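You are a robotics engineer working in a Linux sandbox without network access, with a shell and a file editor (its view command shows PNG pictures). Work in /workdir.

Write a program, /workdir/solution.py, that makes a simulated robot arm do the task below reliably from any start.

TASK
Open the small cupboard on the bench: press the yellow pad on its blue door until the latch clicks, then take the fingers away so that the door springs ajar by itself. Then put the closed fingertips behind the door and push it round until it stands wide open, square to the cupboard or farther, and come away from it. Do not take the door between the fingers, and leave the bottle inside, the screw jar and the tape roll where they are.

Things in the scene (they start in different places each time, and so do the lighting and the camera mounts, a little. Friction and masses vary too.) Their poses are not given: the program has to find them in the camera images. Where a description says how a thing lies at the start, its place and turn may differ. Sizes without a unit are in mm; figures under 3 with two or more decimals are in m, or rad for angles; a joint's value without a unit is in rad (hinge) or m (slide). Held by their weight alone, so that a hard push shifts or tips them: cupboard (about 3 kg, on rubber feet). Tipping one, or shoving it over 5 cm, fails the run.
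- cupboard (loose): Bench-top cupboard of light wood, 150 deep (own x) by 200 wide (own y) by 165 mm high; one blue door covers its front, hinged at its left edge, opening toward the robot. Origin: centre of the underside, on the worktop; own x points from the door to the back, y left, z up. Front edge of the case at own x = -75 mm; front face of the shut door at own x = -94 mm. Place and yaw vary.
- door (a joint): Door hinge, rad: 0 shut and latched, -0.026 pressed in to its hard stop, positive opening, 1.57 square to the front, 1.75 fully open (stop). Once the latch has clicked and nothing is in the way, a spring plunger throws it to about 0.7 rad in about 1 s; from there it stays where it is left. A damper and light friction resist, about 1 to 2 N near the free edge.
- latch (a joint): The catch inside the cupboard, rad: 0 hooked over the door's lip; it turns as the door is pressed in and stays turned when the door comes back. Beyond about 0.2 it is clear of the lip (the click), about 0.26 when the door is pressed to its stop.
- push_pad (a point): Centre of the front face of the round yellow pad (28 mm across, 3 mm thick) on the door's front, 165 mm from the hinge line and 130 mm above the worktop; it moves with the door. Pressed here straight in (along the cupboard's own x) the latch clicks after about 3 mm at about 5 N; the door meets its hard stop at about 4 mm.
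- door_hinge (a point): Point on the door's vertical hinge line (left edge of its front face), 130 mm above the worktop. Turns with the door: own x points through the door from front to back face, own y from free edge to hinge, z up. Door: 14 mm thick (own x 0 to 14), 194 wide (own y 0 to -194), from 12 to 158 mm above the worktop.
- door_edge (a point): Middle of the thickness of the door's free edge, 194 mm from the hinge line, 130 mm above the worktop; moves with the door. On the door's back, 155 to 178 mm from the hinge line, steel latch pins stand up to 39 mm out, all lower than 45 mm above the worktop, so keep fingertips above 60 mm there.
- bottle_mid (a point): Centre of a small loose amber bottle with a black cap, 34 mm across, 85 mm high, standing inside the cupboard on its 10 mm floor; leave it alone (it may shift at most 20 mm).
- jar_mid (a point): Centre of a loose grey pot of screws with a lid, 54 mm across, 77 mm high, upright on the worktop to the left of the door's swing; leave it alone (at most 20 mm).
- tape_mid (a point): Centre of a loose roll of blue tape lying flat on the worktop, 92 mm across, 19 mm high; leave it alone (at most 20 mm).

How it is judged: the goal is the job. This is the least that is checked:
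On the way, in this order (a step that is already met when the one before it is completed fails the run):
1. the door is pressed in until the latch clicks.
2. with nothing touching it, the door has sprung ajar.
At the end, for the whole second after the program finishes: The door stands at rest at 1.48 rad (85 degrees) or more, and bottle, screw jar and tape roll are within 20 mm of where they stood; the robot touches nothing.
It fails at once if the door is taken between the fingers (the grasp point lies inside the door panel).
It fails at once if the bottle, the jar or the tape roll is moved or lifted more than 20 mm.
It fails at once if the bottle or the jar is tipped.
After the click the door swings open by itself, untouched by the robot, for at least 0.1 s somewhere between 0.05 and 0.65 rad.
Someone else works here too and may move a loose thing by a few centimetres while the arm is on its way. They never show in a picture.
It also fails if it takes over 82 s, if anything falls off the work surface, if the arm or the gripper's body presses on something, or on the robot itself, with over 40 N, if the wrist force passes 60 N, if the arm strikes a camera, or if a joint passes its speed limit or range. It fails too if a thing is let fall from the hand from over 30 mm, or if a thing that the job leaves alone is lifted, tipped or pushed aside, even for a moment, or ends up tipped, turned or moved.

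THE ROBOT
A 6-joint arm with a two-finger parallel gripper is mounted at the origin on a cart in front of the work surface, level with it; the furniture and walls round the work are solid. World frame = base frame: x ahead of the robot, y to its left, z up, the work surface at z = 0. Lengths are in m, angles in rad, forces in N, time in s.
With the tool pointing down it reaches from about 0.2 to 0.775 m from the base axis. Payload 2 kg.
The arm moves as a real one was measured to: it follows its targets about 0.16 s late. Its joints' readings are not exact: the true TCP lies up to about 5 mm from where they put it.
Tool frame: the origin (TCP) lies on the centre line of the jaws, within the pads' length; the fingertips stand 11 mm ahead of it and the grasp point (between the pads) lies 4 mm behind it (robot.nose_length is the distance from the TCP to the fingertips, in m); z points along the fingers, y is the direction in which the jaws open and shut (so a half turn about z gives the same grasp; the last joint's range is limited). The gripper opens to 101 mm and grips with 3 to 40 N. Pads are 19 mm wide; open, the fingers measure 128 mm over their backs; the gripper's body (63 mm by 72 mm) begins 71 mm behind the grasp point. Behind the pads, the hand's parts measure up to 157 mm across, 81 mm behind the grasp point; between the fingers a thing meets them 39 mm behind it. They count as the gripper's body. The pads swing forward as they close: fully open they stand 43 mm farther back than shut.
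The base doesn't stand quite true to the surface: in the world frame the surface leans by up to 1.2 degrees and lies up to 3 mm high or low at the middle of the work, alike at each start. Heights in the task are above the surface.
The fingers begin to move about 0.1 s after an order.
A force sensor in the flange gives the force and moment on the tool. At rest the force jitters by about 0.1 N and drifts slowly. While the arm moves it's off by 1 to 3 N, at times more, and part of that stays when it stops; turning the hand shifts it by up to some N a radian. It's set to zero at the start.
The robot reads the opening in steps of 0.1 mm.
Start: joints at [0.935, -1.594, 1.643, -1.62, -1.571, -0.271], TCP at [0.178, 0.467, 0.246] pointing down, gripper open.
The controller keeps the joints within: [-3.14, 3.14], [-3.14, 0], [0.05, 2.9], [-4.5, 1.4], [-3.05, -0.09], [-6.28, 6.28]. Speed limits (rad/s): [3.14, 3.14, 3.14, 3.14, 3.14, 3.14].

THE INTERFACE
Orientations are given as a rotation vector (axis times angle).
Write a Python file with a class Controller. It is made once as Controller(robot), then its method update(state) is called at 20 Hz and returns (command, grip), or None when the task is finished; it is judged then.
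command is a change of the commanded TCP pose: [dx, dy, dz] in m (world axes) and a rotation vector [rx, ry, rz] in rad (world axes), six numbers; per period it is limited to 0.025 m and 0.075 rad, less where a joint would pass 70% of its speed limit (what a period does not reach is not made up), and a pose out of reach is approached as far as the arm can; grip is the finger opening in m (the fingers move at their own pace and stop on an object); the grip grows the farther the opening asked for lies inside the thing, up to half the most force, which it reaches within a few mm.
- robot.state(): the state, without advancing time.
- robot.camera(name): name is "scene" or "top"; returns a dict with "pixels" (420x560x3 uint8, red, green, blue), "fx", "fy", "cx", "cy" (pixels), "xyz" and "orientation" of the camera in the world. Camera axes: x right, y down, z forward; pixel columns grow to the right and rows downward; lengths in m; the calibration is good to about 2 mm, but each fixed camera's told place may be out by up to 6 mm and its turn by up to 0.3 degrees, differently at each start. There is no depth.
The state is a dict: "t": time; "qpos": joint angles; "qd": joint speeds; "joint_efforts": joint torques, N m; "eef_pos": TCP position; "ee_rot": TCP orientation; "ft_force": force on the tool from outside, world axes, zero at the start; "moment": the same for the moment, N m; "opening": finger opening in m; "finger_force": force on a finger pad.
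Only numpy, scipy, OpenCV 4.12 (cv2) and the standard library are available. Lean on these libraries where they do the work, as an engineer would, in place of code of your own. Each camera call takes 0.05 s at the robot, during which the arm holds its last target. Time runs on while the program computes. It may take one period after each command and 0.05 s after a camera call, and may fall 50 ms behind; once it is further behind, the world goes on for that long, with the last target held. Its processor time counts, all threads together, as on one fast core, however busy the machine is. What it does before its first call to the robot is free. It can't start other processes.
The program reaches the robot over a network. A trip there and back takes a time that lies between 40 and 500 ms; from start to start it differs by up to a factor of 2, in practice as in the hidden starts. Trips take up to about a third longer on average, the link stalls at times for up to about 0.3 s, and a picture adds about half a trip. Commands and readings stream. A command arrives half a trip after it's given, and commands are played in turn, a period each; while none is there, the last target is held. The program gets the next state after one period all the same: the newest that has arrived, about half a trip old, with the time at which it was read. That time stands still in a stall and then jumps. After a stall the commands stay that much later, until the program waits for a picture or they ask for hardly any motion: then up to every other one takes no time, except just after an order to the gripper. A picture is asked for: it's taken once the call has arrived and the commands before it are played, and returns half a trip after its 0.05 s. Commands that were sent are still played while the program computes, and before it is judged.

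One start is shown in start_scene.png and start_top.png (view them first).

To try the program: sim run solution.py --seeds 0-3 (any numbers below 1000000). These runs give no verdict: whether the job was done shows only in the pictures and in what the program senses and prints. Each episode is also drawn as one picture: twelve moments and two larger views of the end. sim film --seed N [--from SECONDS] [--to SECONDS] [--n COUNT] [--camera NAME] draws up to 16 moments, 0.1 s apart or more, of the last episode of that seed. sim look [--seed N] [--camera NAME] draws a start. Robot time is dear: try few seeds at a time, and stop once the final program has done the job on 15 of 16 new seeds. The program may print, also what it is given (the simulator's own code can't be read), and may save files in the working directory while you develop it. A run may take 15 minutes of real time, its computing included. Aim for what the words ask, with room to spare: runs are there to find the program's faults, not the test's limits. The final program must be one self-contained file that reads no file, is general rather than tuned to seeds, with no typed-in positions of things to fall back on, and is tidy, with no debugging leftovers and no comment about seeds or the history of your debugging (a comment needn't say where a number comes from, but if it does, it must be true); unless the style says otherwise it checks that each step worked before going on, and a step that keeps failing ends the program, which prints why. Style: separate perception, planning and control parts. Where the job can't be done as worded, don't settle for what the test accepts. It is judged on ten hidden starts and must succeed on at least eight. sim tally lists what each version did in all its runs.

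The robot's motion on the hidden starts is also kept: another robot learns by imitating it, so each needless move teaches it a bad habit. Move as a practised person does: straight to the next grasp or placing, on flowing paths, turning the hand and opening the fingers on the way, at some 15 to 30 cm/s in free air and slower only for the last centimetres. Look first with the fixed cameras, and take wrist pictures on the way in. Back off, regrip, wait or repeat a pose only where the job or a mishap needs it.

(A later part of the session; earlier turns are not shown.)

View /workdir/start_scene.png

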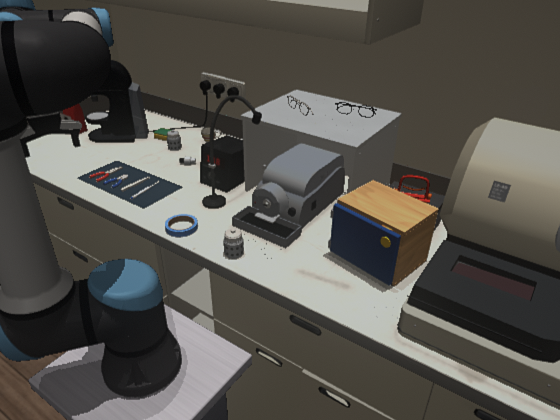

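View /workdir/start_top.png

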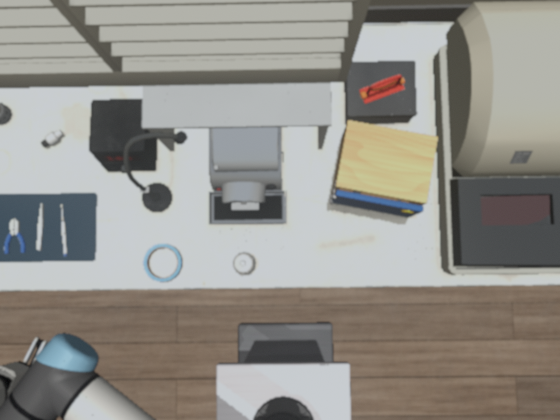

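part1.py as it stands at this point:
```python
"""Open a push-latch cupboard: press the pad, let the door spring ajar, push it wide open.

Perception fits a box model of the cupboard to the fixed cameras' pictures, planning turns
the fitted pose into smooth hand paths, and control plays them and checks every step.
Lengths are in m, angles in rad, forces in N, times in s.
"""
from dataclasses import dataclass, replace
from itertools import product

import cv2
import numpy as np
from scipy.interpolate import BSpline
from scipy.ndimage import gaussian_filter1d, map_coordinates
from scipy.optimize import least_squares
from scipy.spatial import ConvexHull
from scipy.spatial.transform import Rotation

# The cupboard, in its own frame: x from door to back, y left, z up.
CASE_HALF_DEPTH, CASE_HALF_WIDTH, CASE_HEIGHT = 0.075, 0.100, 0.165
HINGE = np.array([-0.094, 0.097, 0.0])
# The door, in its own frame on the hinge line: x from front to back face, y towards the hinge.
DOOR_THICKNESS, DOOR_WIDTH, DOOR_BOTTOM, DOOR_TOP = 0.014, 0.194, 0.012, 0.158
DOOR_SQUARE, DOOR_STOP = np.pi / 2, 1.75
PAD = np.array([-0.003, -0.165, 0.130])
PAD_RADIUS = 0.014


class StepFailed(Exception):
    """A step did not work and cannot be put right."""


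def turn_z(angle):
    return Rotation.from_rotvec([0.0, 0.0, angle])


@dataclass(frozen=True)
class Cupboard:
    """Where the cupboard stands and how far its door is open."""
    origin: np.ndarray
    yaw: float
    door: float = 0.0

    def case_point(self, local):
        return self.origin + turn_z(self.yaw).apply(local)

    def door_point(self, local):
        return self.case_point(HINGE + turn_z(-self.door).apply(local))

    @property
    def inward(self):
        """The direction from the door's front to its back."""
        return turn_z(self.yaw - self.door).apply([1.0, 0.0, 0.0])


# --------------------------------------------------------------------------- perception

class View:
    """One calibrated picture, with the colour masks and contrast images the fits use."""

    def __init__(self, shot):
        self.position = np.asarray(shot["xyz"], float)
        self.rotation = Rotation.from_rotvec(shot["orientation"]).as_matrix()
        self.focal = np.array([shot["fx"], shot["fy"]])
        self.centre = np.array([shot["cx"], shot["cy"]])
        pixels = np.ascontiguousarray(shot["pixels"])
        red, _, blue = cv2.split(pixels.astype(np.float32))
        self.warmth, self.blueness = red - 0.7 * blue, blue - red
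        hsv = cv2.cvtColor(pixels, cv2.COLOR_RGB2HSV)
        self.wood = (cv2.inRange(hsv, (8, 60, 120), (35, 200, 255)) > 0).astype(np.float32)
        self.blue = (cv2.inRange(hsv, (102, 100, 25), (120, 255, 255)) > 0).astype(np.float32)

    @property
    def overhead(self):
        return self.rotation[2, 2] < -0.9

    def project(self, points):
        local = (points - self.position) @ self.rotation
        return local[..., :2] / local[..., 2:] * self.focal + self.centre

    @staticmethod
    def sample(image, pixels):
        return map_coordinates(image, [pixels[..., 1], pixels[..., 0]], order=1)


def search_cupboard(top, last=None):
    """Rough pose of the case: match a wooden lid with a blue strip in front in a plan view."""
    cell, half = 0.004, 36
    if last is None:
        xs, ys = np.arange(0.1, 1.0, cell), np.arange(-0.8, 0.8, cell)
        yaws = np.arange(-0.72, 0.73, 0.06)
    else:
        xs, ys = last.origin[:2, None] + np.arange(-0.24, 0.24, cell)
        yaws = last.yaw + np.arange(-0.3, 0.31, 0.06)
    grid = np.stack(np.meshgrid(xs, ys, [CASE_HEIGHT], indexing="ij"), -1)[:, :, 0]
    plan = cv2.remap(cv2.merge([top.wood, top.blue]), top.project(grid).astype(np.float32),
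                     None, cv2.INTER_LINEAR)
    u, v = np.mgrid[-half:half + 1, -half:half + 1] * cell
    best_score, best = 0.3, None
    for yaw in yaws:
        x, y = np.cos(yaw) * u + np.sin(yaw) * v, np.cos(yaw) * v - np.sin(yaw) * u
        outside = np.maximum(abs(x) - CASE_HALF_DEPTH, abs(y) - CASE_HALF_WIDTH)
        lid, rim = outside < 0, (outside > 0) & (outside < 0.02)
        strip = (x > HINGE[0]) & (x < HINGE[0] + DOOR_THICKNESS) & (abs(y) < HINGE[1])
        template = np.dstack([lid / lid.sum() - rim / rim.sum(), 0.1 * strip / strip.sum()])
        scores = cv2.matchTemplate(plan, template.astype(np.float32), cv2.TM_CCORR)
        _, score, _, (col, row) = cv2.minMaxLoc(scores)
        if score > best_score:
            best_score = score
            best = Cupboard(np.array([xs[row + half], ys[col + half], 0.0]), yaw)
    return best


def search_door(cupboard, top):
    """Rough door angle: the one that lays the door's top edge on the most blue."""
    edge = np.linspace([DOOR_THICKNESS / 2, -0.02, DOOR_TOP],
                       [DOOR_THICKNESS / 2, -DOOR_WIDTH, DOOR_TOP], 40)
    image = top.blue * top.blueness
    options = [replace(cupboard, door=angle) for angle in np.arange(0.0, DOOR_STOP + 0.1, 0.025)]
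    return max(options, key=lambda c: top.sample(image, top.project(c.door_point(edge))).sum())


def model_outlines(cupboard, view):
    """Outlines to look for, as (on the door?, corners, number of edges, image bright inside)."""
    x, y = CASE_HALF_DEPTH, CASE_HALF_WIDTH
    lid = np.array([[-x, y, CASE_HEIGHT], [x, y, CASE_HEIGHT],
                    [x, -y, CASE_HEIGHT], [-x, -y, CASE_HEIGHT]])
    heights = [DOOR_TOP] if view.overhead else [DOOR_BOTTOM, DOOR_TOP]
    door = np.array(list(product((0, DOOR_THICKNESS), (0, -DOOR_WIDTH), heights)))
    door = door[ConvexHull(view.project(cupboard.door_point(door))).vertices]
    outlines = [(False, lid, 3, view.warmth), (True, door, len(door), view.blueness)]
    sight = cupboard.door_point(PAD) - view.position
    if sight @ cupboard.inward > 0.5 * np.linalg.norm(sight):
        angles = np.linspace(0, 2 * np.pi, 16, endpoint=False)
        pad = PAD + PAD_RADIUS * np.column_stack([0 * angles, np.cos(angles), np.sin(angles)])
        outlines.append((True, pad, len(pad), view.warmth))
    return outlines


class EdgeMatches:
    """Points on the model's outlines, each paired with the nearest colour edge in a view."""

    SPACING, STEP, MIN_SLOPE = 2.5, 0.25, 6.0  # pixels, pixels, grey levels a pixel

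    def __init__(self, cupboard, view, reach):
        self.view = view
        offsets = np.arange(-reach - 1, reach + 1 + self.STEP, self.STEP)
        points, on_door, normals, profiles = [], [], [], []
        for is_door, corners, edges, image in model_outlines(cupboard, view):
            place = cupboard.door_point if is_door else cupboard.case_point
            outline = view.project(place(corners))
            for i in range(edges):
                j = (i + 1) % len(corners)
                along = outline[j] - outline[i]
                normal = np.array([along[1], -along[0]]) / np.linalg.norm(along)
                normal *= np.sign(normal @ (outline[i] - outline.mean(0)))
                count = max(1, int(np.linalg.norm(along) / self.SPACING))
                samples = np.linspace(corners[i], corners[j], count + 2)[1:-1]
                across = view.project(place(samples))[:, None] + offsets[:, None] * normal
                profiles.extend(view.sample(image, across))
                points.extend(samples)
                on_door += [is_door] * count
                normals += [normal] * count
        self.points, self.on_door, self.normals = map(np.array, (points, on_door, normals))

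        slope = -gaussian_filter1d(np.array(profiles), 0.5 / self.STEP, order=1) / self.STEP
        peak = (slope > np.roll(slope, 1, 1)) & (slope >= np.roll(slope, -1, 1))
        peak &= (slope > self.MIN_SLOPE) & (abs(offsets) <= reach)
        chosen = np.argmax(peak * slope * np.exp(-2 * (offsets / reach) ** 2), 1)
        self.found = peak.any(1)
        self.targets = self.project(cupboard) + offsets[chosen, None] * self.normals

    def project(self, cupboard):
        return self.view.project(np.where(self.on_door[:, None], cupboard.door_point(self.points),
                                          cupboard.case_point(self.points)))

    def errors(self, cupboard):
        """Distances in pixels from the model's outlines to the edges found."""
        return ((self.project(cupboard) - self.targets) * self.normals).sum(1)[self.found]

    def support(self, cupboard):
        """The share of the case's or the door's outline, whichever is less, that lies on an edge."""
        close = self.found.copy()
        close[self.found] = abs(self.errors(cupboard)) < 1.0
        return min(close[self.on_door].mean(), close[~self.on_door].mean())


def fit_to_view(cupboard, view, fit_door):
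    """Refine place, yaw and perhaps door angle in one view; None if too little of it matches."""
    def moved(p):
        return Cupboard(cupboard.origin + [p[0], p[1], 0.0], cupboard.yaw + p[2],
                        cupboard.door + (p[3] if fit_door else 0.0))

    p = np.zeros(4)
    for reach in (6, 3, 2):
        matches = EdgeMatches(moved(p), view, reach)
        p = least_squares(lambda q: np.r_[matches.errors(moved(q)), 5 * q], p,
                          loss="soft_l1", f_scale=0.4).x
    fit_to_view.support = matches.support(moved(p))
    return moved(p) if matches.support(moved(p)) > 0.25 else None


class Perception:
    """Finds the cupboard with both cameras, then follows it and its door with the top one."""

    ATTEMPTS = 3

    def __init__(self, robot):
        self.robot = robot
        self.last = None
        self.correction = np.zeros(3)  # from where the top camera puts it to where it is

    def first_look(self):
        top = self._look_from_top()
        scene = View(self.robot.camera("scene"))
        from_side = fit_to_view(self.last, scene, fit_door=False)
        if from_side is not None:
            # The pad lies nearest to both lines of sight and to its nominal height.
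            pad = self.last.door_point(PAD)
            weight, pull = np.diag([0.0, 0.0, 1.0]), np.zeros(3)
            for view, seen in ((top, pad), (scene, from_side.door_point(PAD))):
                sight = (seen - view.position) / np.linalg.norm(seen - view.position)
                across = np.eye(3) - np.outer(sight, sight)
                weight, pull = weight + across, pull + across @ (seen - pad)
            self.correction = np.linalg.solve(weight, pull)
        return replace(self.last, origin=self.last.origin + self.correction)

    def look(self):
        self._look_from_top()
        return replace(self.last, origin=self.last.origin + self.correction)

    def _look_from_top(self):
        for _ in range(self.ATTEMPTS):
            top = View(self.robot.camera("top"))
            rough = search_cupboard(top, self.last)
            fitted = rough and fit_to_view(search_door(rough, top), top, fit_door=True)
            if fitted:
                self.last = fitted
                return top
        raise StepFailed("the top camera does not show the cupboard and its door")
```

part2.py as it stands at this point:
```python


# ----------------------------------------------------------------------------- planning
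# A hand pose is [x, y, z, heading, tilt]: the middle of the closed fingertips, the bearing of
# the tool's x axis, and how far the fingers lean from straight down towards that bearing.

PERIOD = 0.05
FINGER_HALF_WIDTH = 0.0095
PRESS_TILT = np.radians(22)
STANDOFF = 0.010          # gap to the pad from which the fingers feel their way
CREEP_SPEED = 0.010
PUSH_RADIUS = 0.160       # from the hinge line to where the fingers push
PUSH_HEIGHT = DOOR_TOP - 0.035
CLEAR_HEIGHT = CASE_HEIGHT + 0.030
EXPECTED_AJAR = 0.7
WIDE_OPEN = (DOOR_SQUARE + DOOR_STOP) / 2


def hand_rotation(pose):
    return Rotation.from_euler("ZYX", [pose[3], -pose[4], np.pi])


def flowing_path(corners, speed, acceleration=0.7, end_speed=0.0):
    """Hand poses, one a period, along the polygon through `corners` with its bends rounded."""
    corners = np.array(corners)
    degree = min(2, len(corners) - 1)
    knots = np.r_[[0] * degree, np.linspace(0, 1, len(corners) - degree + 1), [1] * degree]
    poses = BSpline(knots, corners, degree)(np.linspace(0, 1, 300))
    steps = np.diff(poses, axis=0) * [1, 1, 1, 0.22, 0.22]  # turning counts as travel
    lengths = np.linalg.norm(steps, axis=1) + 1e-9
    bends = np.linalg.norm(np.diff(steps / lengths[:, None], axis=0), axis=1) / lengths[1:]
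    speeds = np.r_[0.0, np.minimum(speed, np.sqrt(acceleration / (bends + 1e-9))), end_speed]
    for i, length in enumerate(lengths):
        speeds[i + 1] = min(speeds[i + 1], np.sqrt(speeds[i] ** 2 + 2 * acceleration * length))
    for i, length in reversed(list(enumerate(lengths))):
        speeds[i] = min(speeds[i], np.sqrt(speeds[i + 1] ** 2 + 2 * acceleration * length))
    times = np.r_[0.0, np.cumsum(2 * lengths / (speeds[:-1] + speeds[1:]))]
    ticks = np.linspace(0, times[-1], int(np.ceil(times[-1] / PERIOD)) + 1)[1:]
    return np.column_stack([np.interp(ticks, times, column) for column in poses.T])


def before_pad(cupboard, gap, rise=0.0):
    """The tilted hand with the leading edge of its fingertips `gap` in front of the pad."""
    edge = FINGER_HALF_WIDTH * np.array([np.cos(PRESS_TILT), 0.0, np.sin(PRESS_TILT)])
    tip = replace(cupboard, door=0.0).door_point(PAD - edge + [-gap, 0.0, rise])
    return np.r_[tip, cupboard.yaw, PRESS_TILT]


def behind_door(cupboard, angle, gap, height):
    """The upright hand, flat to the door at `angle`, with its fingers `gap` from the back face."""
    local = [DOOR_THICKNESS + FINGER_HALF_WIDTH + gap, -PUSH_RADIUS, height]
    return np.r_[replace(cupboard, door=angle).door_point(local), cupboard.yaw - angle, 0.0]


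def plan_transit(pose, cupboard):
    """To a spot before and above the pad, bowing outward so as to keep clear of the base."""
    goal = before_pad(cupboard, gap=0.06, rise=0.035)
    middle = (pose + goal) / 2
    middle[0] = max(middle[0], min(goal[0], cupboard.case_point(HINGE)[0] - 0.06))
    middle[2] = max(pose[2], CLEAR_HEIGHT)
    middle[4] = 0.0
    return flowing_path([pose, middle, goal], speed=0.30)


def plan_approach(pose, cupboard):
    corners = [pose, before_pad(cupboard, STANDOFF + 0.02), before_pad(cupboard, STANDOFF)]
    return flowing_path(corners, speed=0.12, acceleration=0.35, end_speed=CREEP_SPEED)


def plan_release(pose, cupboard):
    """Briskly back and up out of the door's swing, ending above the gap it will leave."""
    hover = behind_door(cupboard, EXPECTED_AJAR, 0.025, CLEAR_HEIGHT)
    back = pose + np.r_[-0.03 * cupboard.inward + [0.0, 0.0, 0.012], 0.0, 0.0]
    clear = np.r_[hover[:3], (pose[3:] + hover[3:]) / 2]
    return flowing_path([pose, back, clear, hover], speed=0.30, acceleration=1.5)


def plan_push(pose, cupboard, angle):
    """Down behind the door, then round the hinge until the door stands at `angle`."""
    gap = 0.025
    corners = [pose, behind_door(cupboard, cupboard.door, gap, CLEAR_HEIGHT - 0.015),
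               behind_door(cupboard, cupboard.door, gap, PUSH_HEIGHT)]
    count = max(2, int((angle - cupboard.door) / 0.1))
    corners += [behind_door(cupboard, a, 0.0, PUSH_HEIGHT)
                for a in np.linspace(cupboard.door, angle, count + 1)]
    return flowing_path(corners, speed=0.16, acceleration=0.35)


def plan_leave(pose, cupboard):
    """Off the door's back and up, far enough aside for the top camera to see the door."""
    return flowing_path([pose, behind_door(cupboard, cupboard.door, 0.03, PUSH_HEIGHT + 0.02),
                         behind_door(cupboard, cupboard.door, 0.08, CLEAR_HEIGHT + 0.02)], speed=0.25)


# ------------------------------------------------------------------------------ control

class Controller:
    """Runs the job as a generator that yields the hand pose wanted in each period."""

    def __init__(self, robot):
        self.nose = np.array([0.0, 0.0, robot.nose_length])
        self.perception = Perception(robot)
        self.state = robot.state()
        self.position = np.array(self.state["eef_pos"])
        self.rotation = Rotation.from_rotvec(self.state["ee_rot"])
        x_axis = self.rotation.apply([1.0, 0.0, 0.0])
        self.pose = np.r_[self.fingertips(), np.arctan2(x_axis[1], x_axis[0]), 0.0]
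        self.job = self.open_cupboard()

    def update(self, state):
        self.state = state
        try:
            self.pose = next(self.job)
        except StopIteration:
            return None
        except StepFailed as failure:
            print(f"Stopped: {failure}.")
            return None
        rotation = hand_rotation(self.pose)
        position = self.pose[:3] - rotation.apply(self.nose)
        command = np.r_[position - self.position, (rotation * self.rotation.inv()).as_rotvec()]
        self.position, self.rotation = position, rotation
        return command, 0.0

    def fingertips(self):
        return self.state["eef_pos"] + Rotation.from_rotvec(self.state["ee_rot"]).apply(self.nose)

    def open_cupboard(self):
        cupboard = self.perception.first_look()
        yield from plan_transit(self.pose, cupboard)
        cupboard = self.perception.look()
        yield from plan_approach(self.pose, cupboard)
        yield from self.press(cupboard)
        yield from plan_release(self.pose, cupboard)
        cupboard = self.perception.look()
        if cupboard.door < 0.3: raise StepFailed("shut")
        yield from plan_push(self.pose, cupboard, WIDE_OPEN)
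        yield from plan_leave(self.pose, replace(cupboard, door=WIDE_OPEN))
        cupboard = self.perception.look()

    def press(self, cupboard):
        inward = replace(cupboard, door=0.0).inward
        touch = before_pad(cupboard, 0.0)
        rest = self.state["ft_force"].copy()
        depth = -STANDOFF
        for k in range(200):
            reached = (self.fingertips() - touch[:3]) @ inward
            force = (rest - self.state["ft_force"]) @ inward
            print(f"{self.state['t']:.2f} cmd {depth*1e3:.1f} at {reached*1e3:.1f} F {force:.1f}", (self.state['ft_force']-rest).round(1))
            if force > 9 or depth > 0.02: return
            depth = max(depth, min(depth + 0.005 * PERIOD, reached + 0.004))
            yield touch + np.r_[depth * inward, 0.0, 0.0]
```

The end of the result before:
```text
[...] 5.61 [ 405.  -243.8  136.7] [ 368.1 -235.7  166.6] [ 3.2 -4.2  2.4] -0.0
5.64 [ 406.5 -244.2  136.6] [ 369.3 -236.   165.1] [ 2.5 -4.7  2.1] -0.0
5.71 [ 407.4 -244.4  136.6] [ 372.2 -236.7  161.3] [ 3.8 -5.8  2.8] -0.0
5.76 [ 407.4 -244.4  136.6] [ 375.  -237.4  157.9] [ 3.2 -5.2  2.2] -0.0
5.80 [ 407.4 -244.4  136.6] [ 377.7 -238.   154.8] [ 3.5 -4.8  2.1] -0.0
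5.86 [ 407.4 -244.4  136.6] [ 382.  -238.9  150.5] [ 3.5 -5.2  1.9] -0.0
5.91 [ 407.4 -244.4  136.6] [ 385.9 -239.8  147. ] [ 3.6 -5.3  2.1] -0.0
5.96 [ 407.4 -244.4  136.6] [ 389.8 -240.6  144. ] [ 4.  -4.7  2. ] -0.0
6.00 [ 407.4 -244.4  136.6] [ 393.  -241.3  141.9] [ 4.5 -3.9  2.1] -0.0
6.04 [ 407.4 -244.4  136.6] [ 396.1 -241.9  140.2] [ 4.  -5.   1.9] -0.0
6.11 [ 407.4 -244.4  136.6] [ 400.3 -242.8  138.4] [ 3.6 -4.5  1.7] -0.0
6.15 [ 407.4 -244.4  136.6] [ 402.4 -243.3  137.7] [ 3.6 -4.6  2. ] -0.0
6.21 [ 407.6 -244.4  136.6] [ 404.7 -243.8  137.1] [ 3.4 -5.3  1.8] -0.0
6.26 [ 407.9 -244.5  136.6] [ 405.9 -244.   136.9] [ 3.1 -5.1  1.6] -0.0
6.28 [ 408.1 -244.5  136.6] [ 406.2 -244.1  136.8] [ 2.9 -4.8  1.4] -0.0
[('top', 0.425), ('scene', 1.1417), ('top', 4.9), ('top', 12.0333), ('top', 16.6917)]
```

```bash
cd /workdir; sim film --seed 0 --from 10.3 --to 14.5 --n 2 --camera scene; python3 -c "
import cv2,glob,os
f=max(glob.glob('pics/*'),key=os.path.getmtime);print(f,cv2.imread(f).shape)"
```

```text
picture: /workdir/pics/part_1_0.png
pics/part_1_0.png (450, 1200, 3)
```

```bash
cd /workdir; python3 - <<'E'
s=open('part1.py').read()
s=s.replace("    fit_to_view.support = matches.support(moved(p))\n","")
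open('part1.py','w').write(s)
s=open('part2.py').read()
a=s.index('def plan_release'); b=s.index('def plan_push')
s=s[:a]+'''def plan_release(pose, cupboard):
    """Briskly back and up out of the door's swing, ending above the gap it will leave."""
    hover = behind_door(cupboard, EXPECTED_AJAR, ENTRY_GAP, CLEAR_HEIGHT)
    back = pose + np.r_[-0.05 * cupboard.inward + [0.0, 0.0, 0.02], 0.0, 0.0]
    clear = np.r_[hover[:3], (pose[3:] + hover[3:]) / 2]
    return flowing_path([pose, back, clear, hover], speed=0.30, acceleration=2.0)


'''+s[b:]
s=s.replace("    gap = 0.025\n","").replace("cupboard.door, gap,","cupboard.door, ENTRY_GAP,")
s=s.replace("CREEP_SPEED = 0.010","CREEP_SPEED = 0.007").replace("EXPECTED_AJAR = 0.7\n","ENTRY_GAP = 0.025         # to the door's back while the fingers go down behind it\nEXPECTED_AJAR = 0.7\n")
a=s.index('def plan_leave'); b=s.index('class Controller')
s=s[:a]+'''def plan_leave(pose):
    """Off the door's back and up, far enough aside for the top camera to see the door."""
    away = np.array([np.cos(pose[3]), np.sin(pose[3]), 0.0, 0.0, 0.0])
    off, clear = pose + 0.02 * away, pose + 0.08 * away
    off[2], clear[2] = pose[2] + 0.04, CLEAR_HEIGHT + 0.02
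    return flowing_path([pose, off, clear], speed=0.25)


# ------------------------------------------------------------------------------ control

ATTEMPTS = 3
BUMP_FORCE = 15.0         # far above the sensor's drift and the door's resistance
LATCH_FORCE = 3.5         # the latch has begun to turn
STOP_FORCE = 8.0          # the door is on its hard stop, past the click
LATCH_STROKE = 0.003      # from the one force to the other
PRESS_REACH = 0.025       # how far past its expected place the pad is felt for
MIN_AJAR = 0.35           # room enough for the fingers behind the door


'''+s[b:]
a=s.index('    def open_cupboard')
s=s[:a]+'''    def open_cupboard(self):
        cupboard = self.perception.first_look()
        if not (yield from self.follow(plan_transit(self.pose, cupboard))):
            raise StepFailed("the hand met something on its way to the cupboard")
        # Someone may have moved the cupboard meanwhile, so look again before going in.
        cupboard = yield from self.unlatch(self.perception.look())
        cupboard = yield from self.push_open(cupboard)
        print(f"The door stands open at {np.degrees(cupboard.door):.0f} degrees.")

    def unlatch(self, cupboard):
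        """Press the pad and let go, until the door is seen ajar."""
        for _ in range(ATTEMPTS):
            if (yield from self.follow(plan_approach(self.pose, cupboard))):
                yield from self.press(cupboard)
            yield from plan_release(self.pose, cupboard)
            cupboard = self.perception.look()
            if cupboard.door > MIN_AJAR:
                return cupboard
        raise StepFailed(f"the door did not spring ajar after {ATTEMPTS} presses")

    def push_open(self, cupboard):
        """Push the door round and come away, until it is seen square to the case or farther."""
        aim = WIDE_OPEN
        for _ in range(ATTEMPTS):
            pushed = yield from self.follow(plan_push(self.pose, cupboard, aim))
            yield from plan_leave(self.pose)
            cupboard = self.perception.look()
            if cupboard.door >= DOOR_SQUARE:
                return cupboard
            if pushed:
                aim += min(WIDE_OPEN - cupboard.door, 0.1)
        raise StepFailed(f"the door stands at only {cupboard.door:.2f} rad after {ATTEMPTS} pushes")

    def follow(self, path):
        """Play a path. On a bump, go back to where the hand felt it and return False."""
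        rest = np.array(self.state["ft_force"])
        for i, pose in enumerate(path):
            yield pose
            if np.linalg.norm(self.state["ft_force"] - rest) > BUMP_FORCE:
                felt = np.argmin(np.linalg.norm(path[:i + 1, :3] - self.fingertips(), axis=1))
                yield from path[max(felt - 3, 0):i][::-1]
                return False
        return True

    def press(self, cupboard):
        """Press the pad straight in until the door meets its hard stop.

        Readings come late, so the target never leads the last place known to be short of the
        latch by more than the latch's stroke: whatever the delay, the cupboard is not shoved.
        """
        inward, touch = cupboard.inward, before_pad(cupboard, 0.0)
        rest = np.array(self.state["ft_force"])
        target = free = -STANDOFF
        deadline = self.state["t"] + 12.0
        while free < PRESS_REACH and self.state["t"] < deadline:
            depth = (self.fingertips() - touch[:3]) @ inward
            force = (rest - self.state["ft_force"]) @ inward
            if force > STOP_FORCE or depth > free + 2 * LATCH_STROKE and force > LATCH_FORCE:
                return
            if force < LATCH_FORCE:
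                free = max(free, depth)
                if depth < -STANDOFF:
                    rest += 0.3 * (self.state["ft_force"] - rest)
            limit = max(free + LATCH_STROKE, depth + LATCH_STROKE / 4)
            target = np.clip(limit, target, target + CREEP_SPEED * PERIOD)
            yield touch + np.r_[target * inward, 0.0, 0.0]
'''
open('part2.py','w').write(s)
E
cat >> hook.py <<'E'
    def press(s, c):
        L=[]; t0=s.state['t']
        for p in super().press(c):
            L.append(((s.fingertips()-before_pad(c,0)[:3])@c.inward*1e3, -s.state['ft_force']@c.inward, s.state['ft_force'][2]))
            yield p
        L=np.array(L); b=np.median(L[(L[:,0]>-12)&(L[:,0]<-7)],0) if ((L[:,0]>-12)&(L[:,0]<-7)).any() else L[0]
        print('press %.2f-%.2f'%(t0,s.state['t']), ' '.join('%.1f:%.1f'%(x,f-b[1]) for x,f,_ in L[-30::2]), 'end %.1f:%.1f cmd %.1f fz %.1f'%((s.fingertips()-before_pad(c,0)[:3])@c.inward*1e3, -s.state['ft_force']@c.inward-b[1],(s.pose-before_pad(c,0))[:3]@c.inward*1e3,s.state['ft_force'][2]-b[2]))
        if SNAP: s._r.camera('scene'); s._r.camera('top')
SNAP=False
E
cat part1.py part2.py > solution.py; cat solution.py hook.py | sed 's/^SNAP=False/SNAP=True/' > dev.py; sim run dev.py --seeds 1-3
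cat > snap.py <<'E'
import pickle,glob,cv2,numpy as np
rows=[]
for f in sorted(glob.glob('data/r*'))[-3:]:
    S=pickle.load(open(f,'rb'))['shots']
    hsv=cv2.cvtColor(S[1][2]['pixels'],cv2.COLOR_RGB2HSV)
    m=cv2.inRange(hsv,(102,140,25),(120,255,255));m[:,:280]=0
    y,x=np.nonzero(m);x0,y0=int(np.median(x))-20,int(np.median(y))-50
    rows.append(np.hstack([cv2.resize(np.clip(S[k][2]['pixels'][y0:y0+70,x0:x0+80,::-1]*1.8,0,255).astype('uint8'),None,fx=7,fy=7,interpolation=cv2.INTER_CUBIC) for k in (1,3)]))
cv2.imwrite('z.png',np.vstack(rows))
E
python3 snap.py
```

View /workdir/z.png

```text
seed 1: ran (17.48 s, 0.19 s of it while the program computed)
  peaks (forces smoothed over 0.04 s; joint_speed as a share of its limit): {'wrist_N': 11.03, 'joint_speed': 0.45}
  printed:
    fit top (array([ 0.5762, -0.1444,  0.    ]), np.float64(0.198), 'door', np.float64(-0.003)) sup 0.74
    fit scene (array([ 0.5867, -0.1509,  0.    ]), np.float64(0.199), 'door', np.float64(-0.003)) sup 0.95
    fit top (array([ 0.5763, -0.1444,  0.    ]), np.float64(0.198), 'door', np.float64(-0.002)) sup 0.91
    press 5.38-9.28 1.7:2.6 2.0:4.2 2.6:4.8 3.1:5.1 3.7:4.7 4.1:4.9 4.3:4.3 4.4:4.0 4.4:4.3 4.4:4.5 4.6:4.5 4.7:5.6 4.7:5.8 4.7:6.2 4.8:7.1 end 4.8:7.9 cmd 5.5 fz 4.2
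    fit top (array([ 0.5765, -0.1444,  0.    ]), np.float64(0.196), 'door', np.float64(0.668)) sup 0.77
    fit top (array([ 0.5764, -0.1442,  0.    ]), np.float64(0.19), 'door', np.float64(1.699)) sup 0.79
    The door stands open at 97 degrees.
    data/r1799213980251.pkl corr [ 0.0032 -0.0042  0.001 ]
seed 2: ran (18.62 s, 0.14 s of it while the program computed)
  peaks (forces smoothed over 0.04 s; joint_speed as a share of its limit): {'wrist_N': 14.36, 'joint_speed': 0.47}
  printed:
    fit top (array([ 0.5129, -0.2061,  0.    ]), np.float64(-0.174), 'door', np.float64(0.013)) sup 0.81
    fit scene (array([ 0.5088, -0.202 ,  0.    ]), np.float64(-0.183), 'door', np.float64(0.013)) sup 0.96
    fit top (array([ 0.5129, -0.2061,  0.    ]), np.float64(-0.174), 'door', np.float64(0.012)) sup 0.96
    press 5.85-9.61 -1.5:1.4 -1.2:2.0 -0.8:3.3 -0.5:4.8 0.1:5.4 0.6:5.3 1.0:5.5 1.5:5.1 1.8:4.7 1.9:4.5 2.0:4.1 2.0:4.1 2.0:4.2 2.1:4.7 2.2:6.8 end 2.3:8.5 cmd 3.0 fz 5.1
    fit top (array([ 0.513 , -0.2061,  0.    ]), np.float64(-0.178), 'door', np.float64(0.678)) sup 0.88
    fit top (array([ 0.5132, -0.2057,  0.    ]), np.float64(-0.186), 'door', np.float64(1.702)) sup 0.86
    The door stands open at 98 degrees.
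    data/r1799213982204.pkl corr [-0.0018  0.0028 -0.0001]
seed 3: ran (18.67 s, 0.14 s of it while the program computed)
  peaks (forces smoothed over 0.04 s; joint_speed as a share of its limit): {'wrist_N': 10.81, 'joint_speed': 0.43}
  printed:
    fit top (array([ 0.5956, -0.2502,  0.    ]), np.float64(0.039), 'door', np.float64(0.002)) sup 0.93
    fit scene (array([ 0.5994, -0.2415,  0.    ]), np.float64(0.04), 'door', np.float64(0.002)) sup 0.82
    fit top (array([ 0.5956, -0.2502,  0.    ]), np.float64(0.039), 'door', np.float64(0.001)) sup 0.93
    press 5.93-10.04 0.5:4.9 0.9:5.4 1.5:5.2 2.0:5.5 2.4:4.8 2.7:4.6 2.7:4.2 2.8:4.5 2.8:4.5 2.8:4.6 3.0:5.2 3.0:6.1 3.1:6.4 3.1:6.5 3.1:7.1 end 3.2:7.8 cmd 3.9 fz 3.6
    fit top (array([ 0.5954, -0.2499,  0.    ]), np.float64(0.041), 'door', np.float64(0.685)) sup 0.76
    fit top (array([ 0.5956, -0.2496,  0.    ]), np.float64(0.034), 'door', np.float64(1.667)) sup 0.71
    The door stands open at 95 degrees.
    data/r1799213981304.pkl corr [-0.0004  0.0039  0.002 ]
seed 1 drawn, picture: /workdir/pics/film_16_1.png
seed 2 drawn, picture: /workdir/pics/film_16_2.png
seed 3 drawn, picture: /workdir/pics/film_16_3.png
3 run
```

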